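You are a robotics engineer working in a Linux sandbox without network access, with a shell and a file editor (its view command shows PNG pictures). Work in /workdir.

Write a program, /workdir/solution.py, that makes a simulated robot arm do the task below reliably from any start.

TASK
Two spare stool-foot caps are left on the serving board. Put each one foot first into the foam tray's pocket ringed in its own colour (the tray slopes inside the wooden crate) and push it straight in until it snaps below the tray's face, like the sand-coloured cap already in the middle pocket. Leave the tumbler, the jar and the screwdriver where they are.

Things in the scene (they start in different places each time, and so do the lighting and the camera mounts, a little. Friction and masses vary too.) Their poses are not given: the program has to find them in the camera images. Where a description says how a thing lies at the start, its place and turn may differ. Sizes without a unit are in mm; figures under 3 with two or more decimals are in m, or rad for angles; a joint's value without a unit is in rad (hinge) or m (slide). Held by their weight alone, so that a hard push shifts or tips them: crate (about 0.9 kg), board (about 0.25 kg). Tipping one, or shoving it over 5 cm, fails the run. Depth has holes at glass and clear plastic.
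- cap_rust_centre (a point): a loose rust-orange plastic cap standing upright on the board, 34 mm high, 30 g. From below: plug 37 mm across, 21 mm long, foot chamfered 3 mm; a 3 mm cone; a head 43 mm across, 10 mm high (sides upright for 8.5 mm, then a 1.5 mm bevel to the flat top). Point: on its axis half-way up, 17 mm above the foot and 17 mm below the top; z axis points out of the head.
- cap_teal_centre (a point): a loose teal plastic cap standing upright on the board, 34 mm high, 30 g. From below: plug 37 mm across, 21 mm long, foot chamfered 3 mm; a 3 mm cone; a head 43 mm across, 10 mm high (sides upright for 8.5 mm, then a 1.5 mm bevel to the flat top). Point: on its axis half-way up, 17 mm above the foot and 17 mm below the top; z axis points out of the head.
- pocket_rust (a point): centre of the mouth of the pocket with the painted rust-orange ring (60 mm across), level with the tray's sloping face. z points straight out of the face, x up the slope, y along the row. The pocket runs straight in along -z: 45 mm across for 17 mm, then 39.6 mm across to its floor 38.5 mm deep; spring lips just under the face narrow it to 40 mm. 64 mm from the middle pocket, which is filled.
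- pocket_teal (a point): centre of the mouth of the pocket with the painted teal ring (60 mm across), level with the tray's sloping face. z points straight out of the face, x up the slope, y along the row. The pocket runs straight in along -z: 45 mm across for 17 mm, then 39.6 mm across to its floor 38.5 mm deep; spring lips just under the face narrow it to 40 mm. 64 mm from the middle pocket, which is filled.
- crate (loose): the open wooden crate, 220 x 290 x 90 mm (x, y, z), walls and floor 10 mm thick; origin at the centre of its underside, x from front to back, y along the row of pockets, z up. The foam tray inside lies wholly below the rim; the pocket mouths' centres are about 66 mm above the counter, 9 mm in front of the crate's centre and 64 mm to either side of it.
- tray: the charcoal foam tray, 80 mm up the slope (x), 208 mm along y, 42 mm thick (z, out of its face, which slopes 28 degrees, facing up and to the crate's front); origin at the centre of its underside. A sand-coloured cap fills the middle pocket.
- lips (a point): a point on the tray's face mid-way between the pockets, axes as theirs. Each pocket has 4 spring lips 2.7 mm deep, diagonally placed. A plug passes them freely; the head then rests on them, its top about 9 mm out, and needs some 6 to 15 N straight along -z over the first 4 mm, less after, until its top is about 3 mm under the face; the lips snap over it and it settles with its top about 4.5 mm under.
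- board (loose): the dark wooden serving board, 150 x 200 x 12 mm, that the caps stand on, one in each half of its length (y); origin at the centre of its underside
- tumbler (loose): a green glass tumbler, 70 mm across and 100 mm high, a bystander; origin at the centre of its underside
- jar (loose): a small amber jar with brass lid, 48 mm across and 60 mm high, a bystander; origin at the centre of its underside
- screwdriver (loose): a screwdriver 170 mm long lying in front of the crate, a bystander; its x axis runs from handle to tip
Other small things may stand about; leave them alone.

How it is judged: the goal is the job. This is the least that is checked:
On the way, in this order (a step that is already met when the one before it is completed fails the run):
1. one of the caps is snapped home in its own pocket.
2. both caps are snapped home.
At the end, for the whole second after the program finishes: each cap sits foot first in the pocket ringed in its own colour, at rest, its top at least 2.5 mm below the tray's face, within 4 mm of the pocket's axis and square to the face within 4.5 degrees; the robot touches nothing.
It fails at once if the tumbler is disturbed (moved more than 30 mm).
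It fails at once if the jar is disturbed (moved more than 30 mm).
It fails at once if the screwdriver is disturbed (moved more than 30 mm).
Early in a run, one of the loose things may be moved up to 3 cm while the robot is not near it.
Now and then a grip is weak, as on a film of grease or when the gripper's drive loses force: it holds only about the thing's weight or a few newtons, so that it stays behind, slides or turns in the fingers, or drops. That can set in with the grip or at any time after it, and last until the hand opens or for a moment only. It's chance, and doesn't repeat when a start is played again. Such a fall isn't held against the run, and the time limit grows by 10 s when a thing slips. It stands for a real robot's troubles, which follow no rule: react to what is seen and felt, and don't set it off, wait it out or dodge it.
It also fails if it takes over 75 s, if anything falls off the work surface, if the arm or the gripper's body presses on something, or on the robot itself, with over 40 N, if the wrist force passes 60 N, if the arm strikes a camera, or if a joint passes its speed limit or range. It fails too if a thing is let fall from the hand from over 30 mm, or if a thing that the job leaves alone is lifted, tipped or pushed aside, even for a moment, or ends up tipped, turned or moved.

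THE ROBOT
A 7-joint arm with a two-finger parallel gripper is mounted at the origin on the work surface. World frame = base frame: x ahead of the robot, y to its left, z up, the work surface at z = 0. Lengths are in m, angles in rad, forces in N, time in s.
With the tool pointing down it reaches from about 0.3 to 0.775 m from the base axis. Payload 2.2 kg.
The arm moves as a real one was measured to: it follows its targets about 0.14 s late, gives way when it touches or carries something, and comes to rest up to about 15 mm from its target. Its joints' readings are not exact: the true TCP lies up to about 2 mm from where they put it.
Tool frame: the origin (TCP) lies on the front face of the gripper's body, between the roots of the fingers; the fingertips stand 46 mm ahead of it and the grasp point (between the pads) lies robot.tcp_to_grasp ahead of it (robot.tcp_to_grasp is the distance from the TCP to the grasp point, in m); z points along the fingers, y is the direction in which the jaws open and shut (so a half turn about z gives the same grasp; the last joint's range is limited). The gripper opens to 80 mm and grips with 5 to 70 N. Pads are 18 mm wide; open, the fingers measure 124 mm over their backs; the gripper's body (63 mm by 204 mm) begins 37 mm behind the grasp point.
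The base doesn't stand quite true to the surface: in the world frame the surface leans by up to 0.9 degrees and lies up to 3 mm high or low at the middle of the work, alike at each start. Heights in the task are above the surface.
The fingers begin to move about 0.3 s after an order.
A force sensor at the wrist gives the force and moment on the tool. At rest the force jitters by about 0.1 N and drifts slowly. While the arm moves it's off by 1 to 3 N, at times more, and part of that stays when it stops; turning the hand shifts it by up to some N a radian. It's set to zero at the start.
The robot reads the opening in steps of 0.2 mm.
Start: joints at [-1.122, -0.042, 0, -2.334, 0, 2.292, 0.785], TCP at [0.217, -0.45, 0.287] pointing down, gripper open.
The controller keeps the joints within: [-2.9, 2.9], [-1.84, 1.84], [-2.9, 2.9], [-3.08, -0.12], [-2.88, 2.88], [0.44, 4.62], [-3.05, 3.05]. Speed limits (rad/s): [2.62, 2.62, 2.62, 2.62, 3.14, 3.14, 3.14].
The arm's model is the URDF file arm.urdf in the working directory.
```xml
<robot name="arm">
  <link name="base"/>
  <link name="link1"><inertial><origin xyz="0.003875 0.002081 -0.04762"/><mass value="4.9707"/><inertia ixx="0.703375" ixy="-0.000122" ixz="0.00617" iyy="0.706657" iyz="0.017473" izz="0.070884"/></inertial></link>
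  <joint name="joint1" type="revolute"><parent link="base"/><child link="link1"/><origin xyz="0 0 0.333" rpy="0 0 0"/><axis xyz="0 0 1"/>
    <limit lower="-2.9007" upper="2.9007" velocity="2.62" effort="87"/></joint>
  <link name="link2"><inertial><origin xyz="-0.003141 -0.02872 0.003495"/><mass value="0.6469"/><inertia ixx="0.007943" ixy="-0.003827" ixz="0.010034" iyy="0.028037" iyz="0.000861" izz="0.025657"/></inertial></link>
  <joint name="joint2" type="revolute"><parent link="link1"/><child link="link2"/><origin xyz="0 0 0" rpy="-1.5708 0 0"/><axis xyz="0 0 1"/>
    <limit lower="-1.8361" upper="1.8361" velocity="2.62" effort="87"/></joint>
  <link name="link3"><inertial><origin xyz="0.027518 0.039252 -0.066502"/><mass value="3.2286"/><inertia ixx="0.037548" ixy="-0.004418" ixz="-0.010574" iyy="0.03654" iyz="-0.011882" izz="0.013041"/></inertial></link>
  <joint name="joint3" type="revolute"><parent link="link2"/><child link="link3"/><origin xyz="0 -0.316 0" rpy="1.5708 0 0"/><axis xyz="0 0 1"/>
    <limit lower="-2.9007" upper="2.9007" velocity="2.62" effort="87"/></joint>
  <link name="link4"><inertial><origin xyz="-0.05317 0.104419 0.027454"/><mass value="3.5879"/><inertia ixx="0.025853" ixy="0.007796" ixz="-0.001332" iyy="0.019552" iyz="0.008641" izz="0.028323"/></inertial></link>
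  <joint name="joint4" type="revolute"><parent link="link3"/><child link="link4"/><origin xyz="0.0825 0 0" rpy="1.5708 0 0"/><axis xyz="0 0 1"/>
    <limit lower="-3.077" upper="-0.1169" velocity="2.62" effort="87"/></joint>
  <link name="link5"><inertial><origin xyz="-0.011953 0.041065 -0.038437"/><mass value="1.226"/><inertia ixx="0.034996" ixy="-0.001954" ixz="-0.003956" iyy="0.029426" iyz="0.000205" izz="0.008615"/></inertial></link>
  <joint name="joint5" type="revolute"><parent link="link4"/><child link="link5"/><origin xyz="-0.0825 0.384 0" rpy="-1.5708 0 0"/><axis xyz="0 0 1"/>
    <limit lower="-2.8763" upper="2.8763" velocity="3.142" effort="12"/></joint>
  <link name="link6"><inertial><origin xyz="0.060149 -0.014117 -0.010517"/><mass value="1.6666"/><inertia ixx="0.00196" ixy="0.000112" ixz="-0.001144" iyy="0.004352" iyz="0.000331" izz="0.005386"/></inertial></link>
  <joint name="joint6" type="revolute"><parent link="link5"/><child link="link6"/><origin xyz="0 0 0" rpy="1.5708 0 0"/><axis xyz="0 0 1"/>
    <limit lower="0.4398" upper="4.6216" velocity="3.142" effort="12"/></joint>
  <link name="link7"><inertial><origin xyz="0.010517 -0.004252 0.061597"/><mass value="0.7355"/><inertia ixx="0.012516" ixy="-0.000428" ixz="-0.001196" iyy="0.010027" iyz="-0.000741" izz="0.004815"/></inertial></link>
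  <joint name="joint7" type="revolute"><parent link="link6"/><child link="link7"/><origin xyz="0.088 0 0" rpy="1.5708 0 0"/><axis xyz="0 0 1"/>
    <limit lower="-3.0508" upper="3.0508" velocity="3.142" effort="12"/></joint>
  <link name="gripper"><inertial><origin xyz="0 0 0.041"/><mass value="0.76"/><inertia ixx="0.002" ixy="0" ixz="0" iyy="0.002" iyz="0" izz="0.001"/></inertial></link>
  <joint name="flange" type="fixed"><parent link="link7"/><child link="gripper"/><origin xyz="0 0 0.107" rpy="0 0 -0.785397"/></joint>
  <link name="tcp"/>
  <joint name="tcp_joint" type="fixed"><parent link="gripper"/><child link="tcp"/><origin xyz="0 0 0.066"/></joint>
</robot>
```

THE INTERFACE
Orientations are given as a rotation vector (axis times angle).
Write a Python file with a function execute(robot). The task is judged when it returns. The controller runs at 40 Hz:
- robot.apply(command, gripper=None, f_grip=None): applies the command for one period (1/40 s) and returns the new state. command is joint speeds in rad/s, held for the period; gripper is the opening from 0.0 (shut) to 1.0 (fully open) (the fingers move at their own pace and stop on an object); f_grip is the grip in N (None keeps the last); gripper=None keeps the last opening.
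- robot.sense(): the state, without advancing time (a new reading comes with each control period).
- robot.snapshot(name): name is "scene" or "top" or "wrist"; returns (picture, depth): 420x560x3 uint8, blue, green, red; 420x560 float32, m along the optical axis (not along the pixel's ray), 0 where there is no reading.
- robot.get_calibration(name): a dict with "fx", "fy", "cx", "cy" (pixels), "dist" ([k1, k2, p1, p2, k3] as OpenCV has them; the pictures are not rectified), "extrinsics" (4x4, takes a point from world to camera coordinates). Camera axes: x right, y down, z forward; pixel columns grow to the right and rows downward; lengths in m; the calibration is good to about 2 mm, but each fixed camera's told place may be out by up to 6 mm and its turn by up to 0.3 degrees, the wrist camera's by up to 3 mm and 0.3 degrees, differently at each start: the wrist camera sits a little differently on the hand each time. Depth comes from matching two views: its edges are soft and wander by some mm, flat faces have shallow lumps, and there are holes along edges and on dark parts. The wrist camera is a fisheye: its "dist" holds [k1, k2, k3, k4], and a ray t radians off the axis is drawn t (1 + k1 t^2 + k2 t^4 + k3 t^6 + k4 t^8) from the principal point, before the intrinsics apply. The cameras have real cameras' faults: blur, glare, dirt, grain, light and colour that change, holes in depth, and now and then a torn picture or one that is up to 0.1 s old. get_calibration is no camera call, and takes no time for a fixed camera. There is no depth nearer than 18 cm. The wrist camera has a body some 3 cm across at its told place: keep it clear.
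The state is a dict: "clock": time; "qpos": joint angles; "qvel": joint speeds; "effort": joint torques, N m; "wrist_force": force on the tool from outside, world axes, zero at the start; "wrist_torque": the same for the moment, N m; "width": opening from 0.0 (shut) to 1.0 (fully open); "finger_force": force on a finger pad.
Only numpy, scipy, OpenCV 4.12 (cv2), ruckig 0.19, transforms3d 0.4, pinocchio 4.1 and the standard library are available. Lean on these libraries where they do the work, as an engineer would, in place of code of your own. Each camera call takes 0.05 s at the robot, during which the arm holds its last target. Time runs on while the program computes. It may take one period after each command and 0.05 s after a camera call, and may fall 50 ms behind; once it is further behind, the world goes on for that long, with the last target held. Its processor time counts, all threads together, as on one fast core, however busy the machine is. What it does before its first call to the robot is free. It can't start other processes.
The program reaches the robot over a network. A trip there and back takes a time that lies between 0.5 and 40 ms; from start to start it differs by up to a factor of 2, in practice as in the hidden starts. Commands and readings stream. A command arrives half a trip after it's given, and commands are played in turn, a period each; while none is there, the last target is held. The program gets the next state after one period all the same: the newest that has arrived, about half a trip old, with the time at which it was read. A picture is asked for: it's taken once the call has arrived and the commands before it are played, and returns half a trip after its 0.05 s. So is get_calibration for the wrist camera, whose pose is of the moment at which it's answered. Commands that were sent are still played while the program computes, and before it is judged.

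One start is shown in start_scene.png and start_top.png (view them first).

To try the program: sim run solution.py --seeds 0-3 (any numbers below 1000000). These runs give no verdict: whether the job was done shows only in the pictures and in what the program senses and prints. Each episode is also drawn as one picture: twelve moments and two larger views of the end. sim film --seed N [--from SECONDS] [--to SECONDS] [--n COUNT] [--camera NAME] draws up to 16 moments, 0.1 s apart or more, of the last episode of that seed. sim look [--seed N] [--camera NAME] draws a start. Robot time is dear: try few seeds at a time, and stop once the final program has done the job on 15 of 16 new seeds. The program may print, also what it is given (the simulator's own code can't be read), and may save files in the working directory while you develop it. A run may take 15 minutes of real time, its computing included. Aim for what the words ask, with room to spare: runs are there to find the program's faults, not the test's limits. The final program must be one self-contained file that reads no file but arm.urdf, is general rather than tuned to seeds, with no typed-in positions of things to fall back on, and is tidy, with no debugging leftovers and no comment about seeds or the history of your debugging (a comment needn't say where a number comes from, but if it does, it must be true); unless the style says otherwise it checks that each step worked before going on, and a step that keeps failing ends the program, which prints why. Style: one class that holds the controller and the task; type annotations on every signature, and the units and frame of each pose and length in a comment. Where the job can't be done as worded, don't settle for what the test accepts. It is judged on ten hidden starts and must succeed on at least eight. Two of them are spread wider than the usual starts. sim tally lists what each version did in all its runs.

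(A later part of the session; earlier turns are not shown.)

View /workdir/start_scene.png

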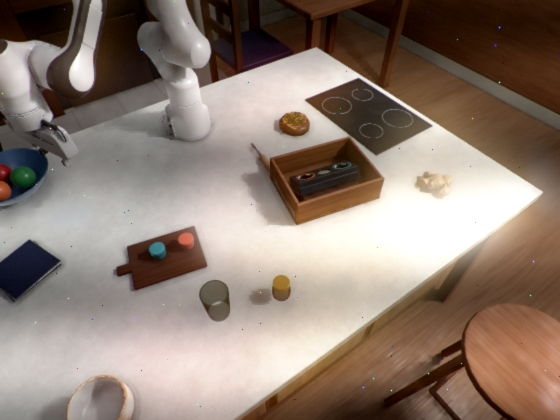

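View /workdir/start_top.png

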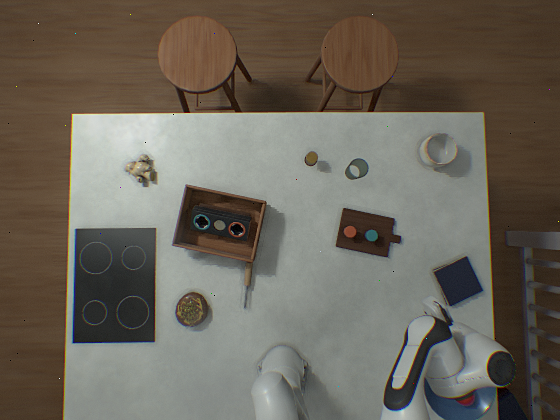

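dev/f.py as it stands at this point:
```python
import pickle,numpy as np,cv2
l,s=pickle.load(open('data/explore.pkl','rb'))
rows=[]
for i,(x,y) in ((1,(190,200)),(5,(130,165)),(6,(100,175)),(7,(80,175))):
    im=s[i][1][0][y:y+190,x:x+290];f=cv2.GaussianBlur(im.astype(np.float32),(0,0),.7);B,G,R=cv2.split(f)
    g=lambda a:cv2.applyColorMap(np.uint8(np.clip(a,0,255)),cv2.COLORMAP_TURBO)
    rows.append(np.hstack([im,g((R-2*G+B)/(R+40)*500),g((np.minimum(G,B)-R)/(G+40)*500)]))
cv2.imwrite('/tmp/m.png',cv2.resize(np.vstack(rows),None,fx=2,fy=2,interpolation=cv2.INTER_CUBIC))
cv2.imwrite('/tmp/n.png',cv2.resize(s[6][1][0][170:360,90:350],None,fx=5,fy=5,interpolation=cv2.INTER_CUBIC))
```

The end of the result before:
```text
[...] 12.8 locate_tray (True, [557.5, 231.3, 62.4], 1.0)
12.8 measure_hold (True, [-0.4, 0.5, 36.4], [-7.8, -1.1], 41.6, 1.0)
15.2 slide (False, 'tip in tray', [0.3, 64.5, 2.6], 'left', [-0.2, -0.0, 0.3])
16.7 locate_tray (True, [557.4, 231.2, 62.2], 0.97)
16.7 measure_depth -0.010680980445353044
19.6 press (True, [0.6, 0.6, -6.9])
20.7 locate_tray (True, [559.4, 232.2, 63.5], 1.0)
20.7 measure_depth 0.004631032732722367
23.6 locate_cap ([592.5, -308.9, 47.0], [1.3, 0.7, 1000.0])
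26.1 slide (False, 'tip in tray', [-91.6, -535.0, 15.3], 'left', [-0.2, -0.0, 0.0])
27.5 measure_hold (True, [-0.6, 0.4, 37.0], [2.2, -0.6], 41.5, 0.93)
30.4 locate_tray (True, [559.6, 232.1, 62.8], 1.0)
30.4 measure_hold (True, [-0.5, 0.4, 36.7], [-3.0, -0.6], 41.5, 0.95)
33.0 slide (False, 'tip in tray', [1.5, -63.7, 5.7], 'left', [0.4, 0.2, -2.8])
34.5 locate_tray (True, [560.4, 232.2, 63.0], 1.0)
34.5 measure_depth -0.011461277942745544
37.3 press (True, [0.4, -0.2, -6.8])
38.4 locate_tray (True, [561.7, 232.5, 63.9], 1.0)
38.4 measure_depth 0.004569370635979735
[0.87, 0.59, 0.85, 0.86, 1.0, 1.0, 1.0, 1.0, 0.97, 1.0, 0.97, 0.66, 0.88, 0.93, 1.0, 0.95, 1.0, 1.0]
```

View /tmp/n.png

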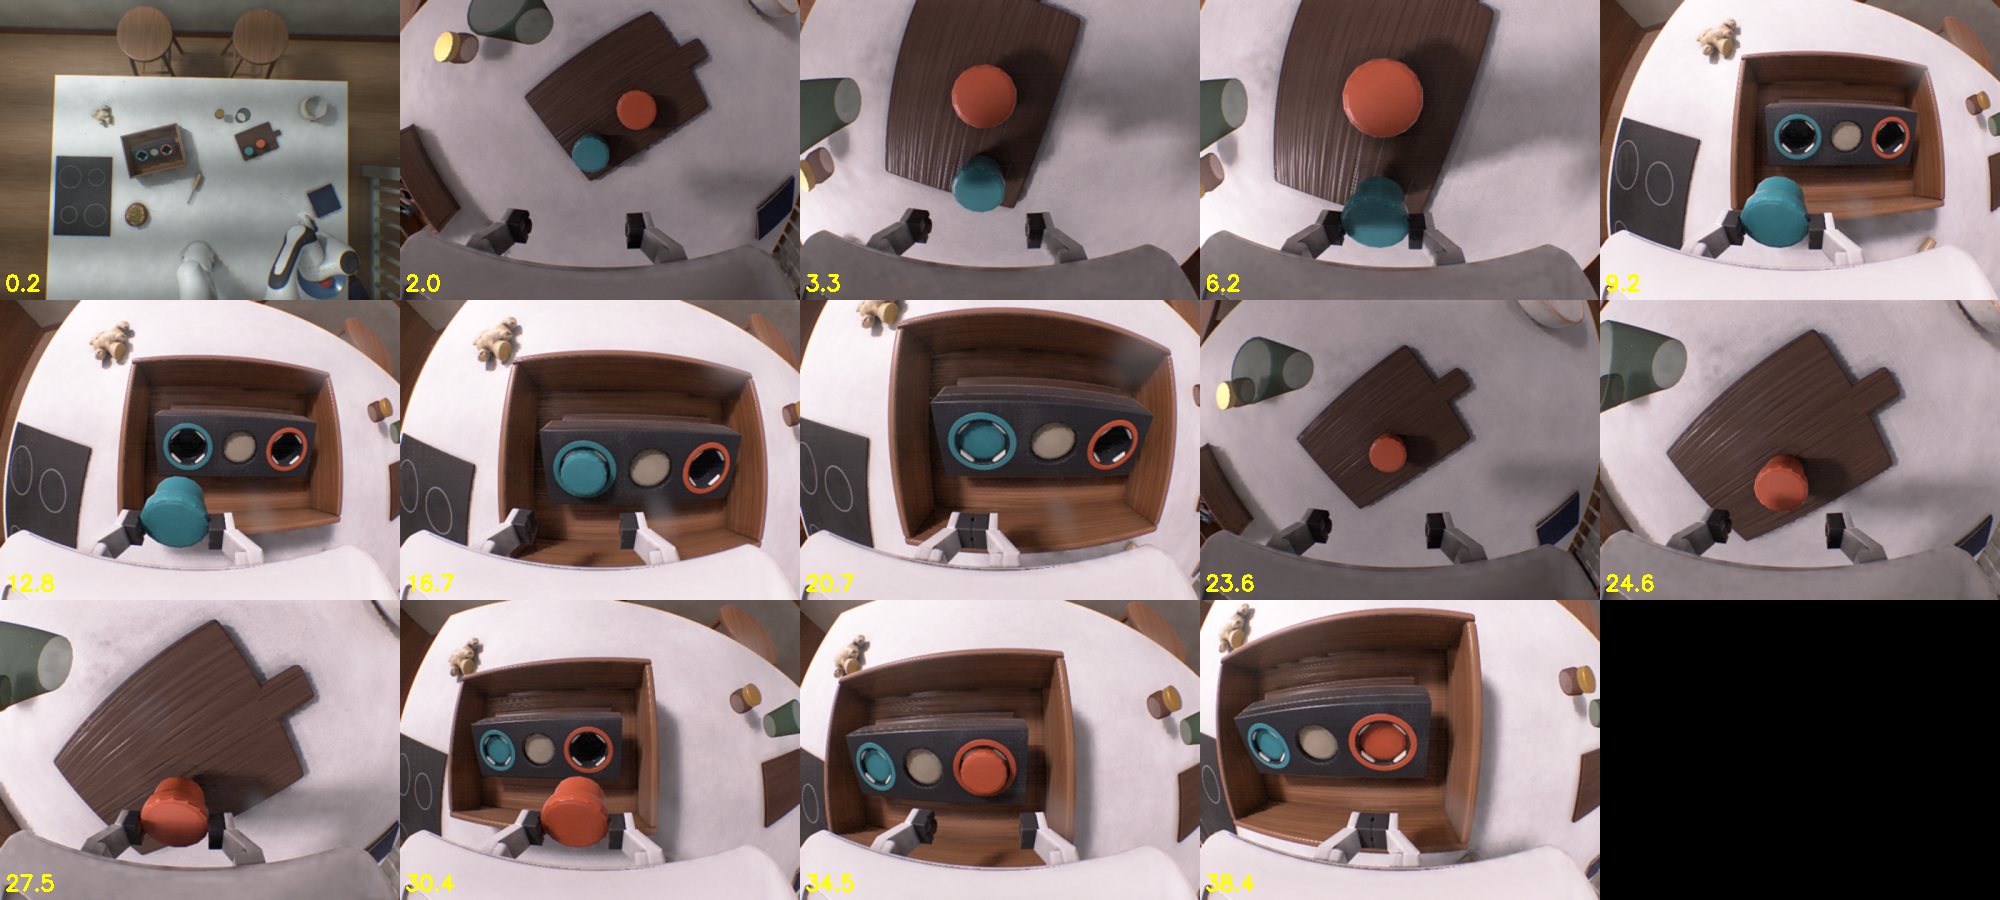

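```bash
cd /workdir; python3 - <<'E'
import ast,re
s=open('solution.py').read();t=ast.parse(s)
for n in ast.walk(t):
    if isinstance(n,ast.FunctionDef):
        if n.returns is None or any(a.annotation is None and a.arg!='self' for a in n.args.args):print('unannotated',n.name)
        if len(re.findall(r'\b'+n.name+r'\b',s))<2:print('unused',n.name)
for c in set(re.findall(r'^([A-Z_]+) =',s,re.M)):
    if len(re.findall(r'\b'+c+r'\b',s))<2:print('unused',c)
print([i for i,l in enumerate(s.split('\n'),1) if len(l)>120],s.count('\n'))
E
sim run solution.py --seeds 100-103 | tee -a dev/final.txt; sim run solution.py --seeds 104-107 | tee -a dev/final.txt
```

```text
unused execute
unused __init__
[] 1118
seed 100: ran (35.85 s, 0.15 s of it while the program computed)
  peaks (forces smoothed over 0.04 s; joint_speed as a share of its limit): {'wrist_N': 11.65, 'joint_speed': 0.46}
  printed:
    the rust cap is home
    the teal cap is home
    done: both caps are home
seed 101: ran (35.72 s, 0.33 s of it while the program computed)
  peaks (forces smoothed over 0.04 s; joint_speed as a share of its limit): {'wrist_N': 11.3, 'joint_speed': 0.44}
  printed:
    the rust cap is home
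    the teal cap is home
    done: both caps are home
seed 102: ran (36.7 s, 0.15 s of it while the program computed)
  peaks (forces smoothed over 0.04 s; joint_speed as a share of its limit): {'wrist_N': 11.47, 'joint_speed': 0.51}
  printed:
    the rust cap is home
    the teal cap is home
    done: both caps are home
seed 103: ran (35.27 s, 0.08 s of it while the program computed)
  peaks (forces smoothed over 0.04 s; joint_speed as a share of its limit): {'wrist_N': 12.01, 'joint_speed': 0.39}
  printed:
    the teal cap is home
    the rust cap is home
    done: both caps are home
seed 100 drawn, picture: /workdir/pics/film_27_100.png
seed 101 drawn, picture: /workdir/pics/film_27_101.png
seed 102 drawn, picture: /workdir/pics/film_27_102.png
seed 103 drawn, picture: /workdir/pics/film_27_103.png
4 run
seed 104: ran (36.66 s, 0.18 s of it while the program computed)
  peaks (forces smoothed over 0.04 s; joint_speed as a share of its limit): {'wrist_N': 14.73, 'joint_speed': 0.46}
  printed:
    the rust cap is home
    the teal cap is home
    done: both caps are home
seed 105: ran (35.89 s, 0.21 s of it while the program computed)
  peaks (forces smoothed over 0.04 s; joint_speed as a share of its limit): {'wrist_N': 12.84, 'joint_speed': 0.43}
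  printed:
    the teal cap is home
    the rust cap is home
    done: both caps are home
seed 106: ran (36.42 s, 0.17 s of it while the program computed)
  peaks (forces smoothed over 0.04 s; joint_speed as a share of its limit): {'wrist_N': 11.55, 'joint_speed': 0.56}
  printed:
    the rust cap is home
    the teal cap is home
    done: both caps are home
seed 107: ran (34.15 s, 0.3 s of it while the program computed)
  peaks (forces smoothed over 0.04 s; joint_speed as a share of its limit): {'wrist_N': 11.49, 'joint_speed': 0.43}
  printed:
    the rust cap is home
    the teal cap is home
    done: both caps are home
seed 104 drawn, picture: /workdir/pics/film_31_104.png
seed 105 drawn, picture: /workdir/pics/film_31_105.png
seed 106 drawn, picture: /workdir/pics/film_31_106.png
seed 107 drawn, picture: /workdir/pics/film_31_107.png
4 run
```

```bash
cd /workdir; sim run solution.py --seeds 108-111 | tee -a dev/final.txt | grep -v drawn; sim run solution.py --seeds 112-115 | tee -a dev/final.txt | grep -v drawn; python3 - <<'E'
import cv2,glob,numpy as np
A=[]
for s in range(100,116):
    im=cv2.imread(glob.glob(f'pics/film_*_{s}.png')[0]);a=np.hstack([im[830:990,190:470],cv2.resize(im[0:225,0:300],(213,160)),cv2.resize(im[450:675,900:1200],(213,160))]);cv2.putText(a,str(s),(3,155),0,.6,(0,255,255),2);A.append(a)
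cv2.imwrite('/tmp/m.png',cv2.resize(np.vstack([np.hstack(A[i:i+2]) for i in range(0,16,2)]),None,fx=1.4,fy=1.4,interpolation=cv2.INTER_CUBIC))
E
sim tally
```

View /tmp/m.png

```text
seed 108: ran (35.89 s, 0.16 s of it while the program computed)
  peaks (forces smoothed over 0.04 s; joint_speed as a share of its limit): {'wrist_N': 11.74, 'joint_speed': 0.55}
  printed:
    the teal cap is home
    the rust cap is home
    done: both caps are home
seed 109: ran (37.1 s, 0.1 s of it while the program computed)
  peaks (forces smoothed over 0.04 s; joint_speed as a share of its limit): {'wrist_N': 12.4, 'joint_speed': 0.62}
  printed:
    the rust cap is home
    the teal cap is home
    done: both caps are home
seed 110: ran (36.4 s, 0.12 s of it while the program computed)
  peaks (forces smoothed over 0.04 s; joint_speed as a share of its limit): {'wrist_N': 11.44, 'joint_speed': 0.5}
  printed:
    the rust cap is home
    the teal cap is home
    done: both caps are home
seed 111: ran (35.26 s, 0.17 s of it while the program computed)
  peaks (forces smoothed over 0.04 s; joint_speed as a share of its limit): {'wrist_N': 11.45, 'joint_speed': 0.39}
  printed:
    the rust cap is home
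    the teal cap is home
    done: both caps are home
4 run
seed 112: ran (36.66 s, 0.28 s of it while the program computed)
  peaks (forces smoothed over 0.04 s; joint_speed as a share of its limit): {'wrist_N': 12.26, 'joint_speed': 0.46}
  printed:
    the teal cap is home
    the rust cap is home
    done: both caps are home
seed 113: ran (35.32 s, 0.16 s of it while the program computed)
  peaks (forces smoothed over 0.04 s; joint_speed as a share of its limit): {'wrist_N': 12.07, 'joint_speed': 0.56}
  printed:
    the teal cap is home
    the rust cap is home
    done: both caps are home
seed 114: ran (34.98 s, 0.17 s of it while the program computed)
  peaks (forces smoothed over 0.04 s; joint_speed as a share of its limit): {'wrist_N': 11.96, 'joint_speed': 0.39}
  printed:
    the teal cap is home
    the rust cap is home
    done: both caps are home
seed 115: ran (34.37 s, 0.23 s of it while the program computed)
  peaks (forces smoothed over 0.04 s; joint_speed as a share of its limit): {'wrist_N': 12.12, 'joint_speed': 0.4}
  printed:
    the rust cap is home
    the teal cap is home
    done: both caps are home
4 run
version 1, dev/grab.py: 1 runs, on seeds 0; peak wrist force 0 N, highest fall 0 mm, largest shift of a thing to be left alone 0 mm
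version 2, dev/explore.py: 1 runs, on seeds 0; peak wrist force 2 N, highest fall 0 mm, largest shift of a thing to be left alone 0 mm
version 3, dev/logged.py: 1 runs, on seeds 0; peak wrist force 30 N, highest fall 1 mm, largest shift of a thing to be left alone 0 mm
version 4, dev/logged.py: 1 runs, on seeds 1; peak wrist force 14 N, highest fall 2 mm, largest shift of a thing to be left alone 0 mm
version 5, dev/logged.py: 4 runs, on seeds 2-5; peak wrist force 12 N, highest fall 2 mm, largest shift of a thing to be left alone 0 mm
version 6, dev/logged.py: 6 runs, on seeds 0-1,6-9; peak wrist force 13 N, highest fall 2 mm, largest shift of a thing to be left alone 0 mm
version 7, dev/logged.py: 2 runs, on seeds 10-11; peak wrist force 12 N, highest fall 105 mm, largest shift of a thing to be left alone 0 mm
version 8, dev/logged.py: 3 runs, on seeds 11-13; peak wrist force 2 N, highest fall 105 mm, largest shift of a thing to be left alone 0 mm
version 9, dev/logged.py: 3 runs, on seeds 11-13; peak wrist force 14 N, highest fall 104 mm, largest shift of a thing to be left alone 0 mm
version 10, dev/logged.py: 1 runs, on seeds 14; peak wrist force 12 N, highest fall 4 mm, largest shift of a thing to be left alone 0 mm
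version 11, solution.py as it stands: 16 runs, on seeds 100-115; peak wrist force 15 N, highest fall 2 mm, largest shift of a thing to be left alone 0 mm
```

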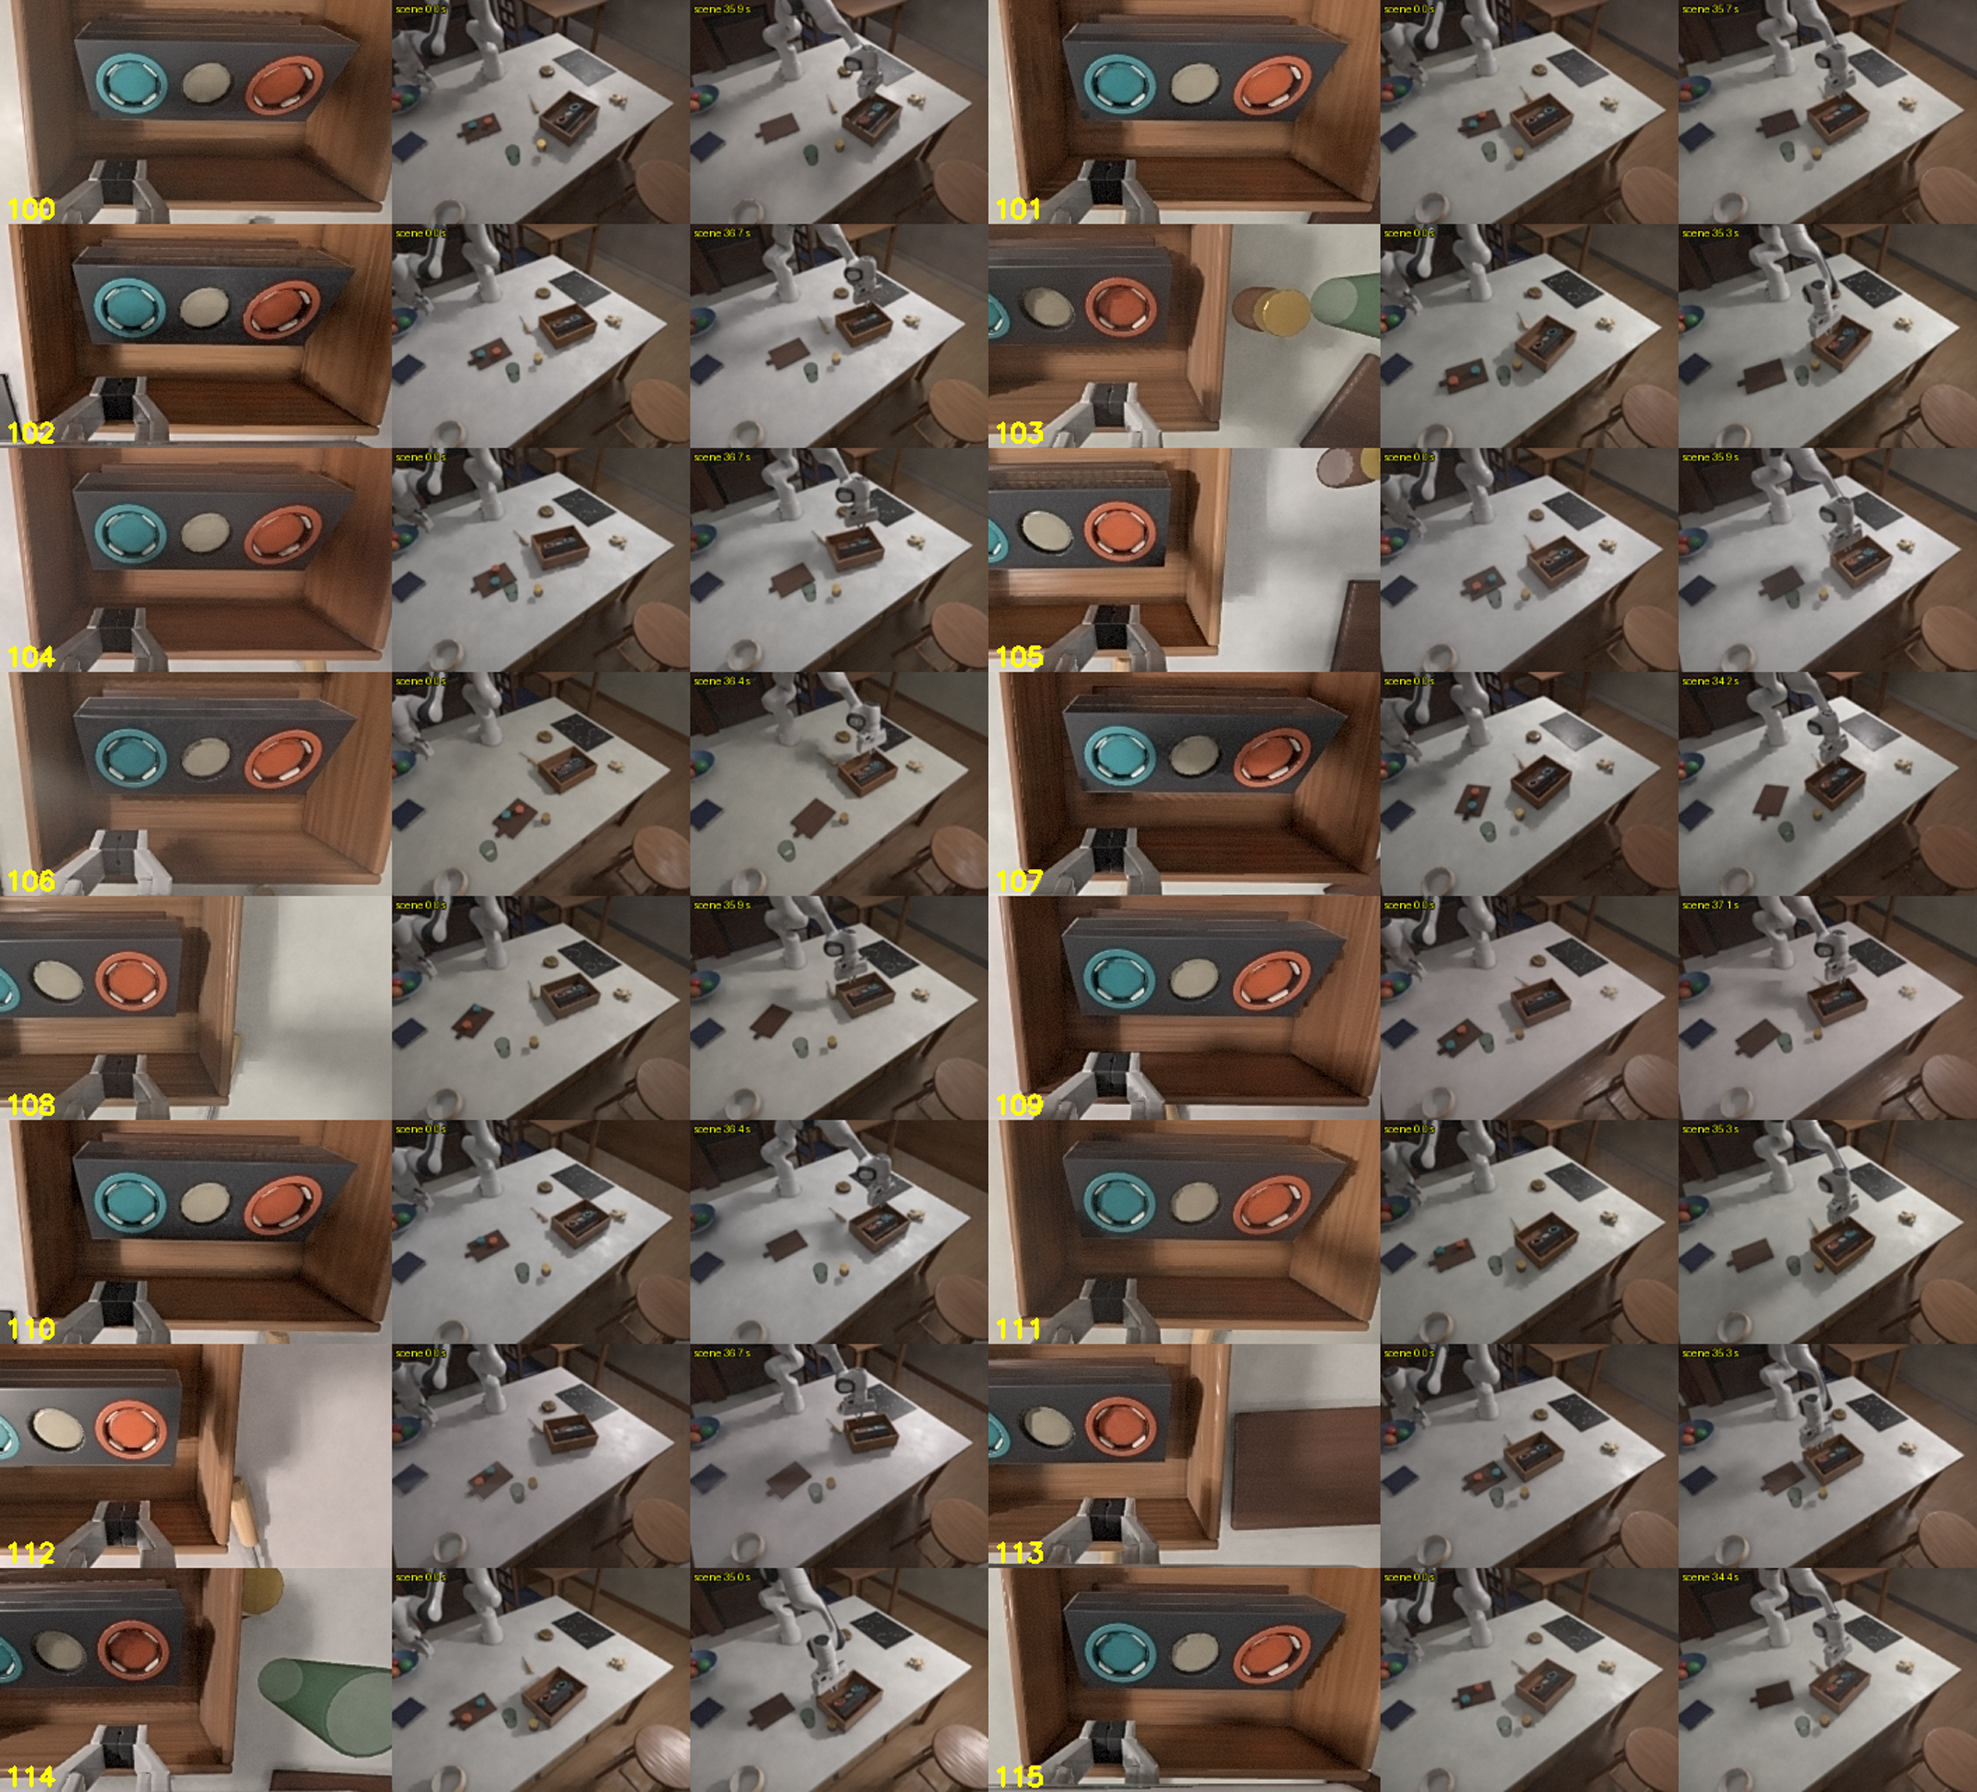

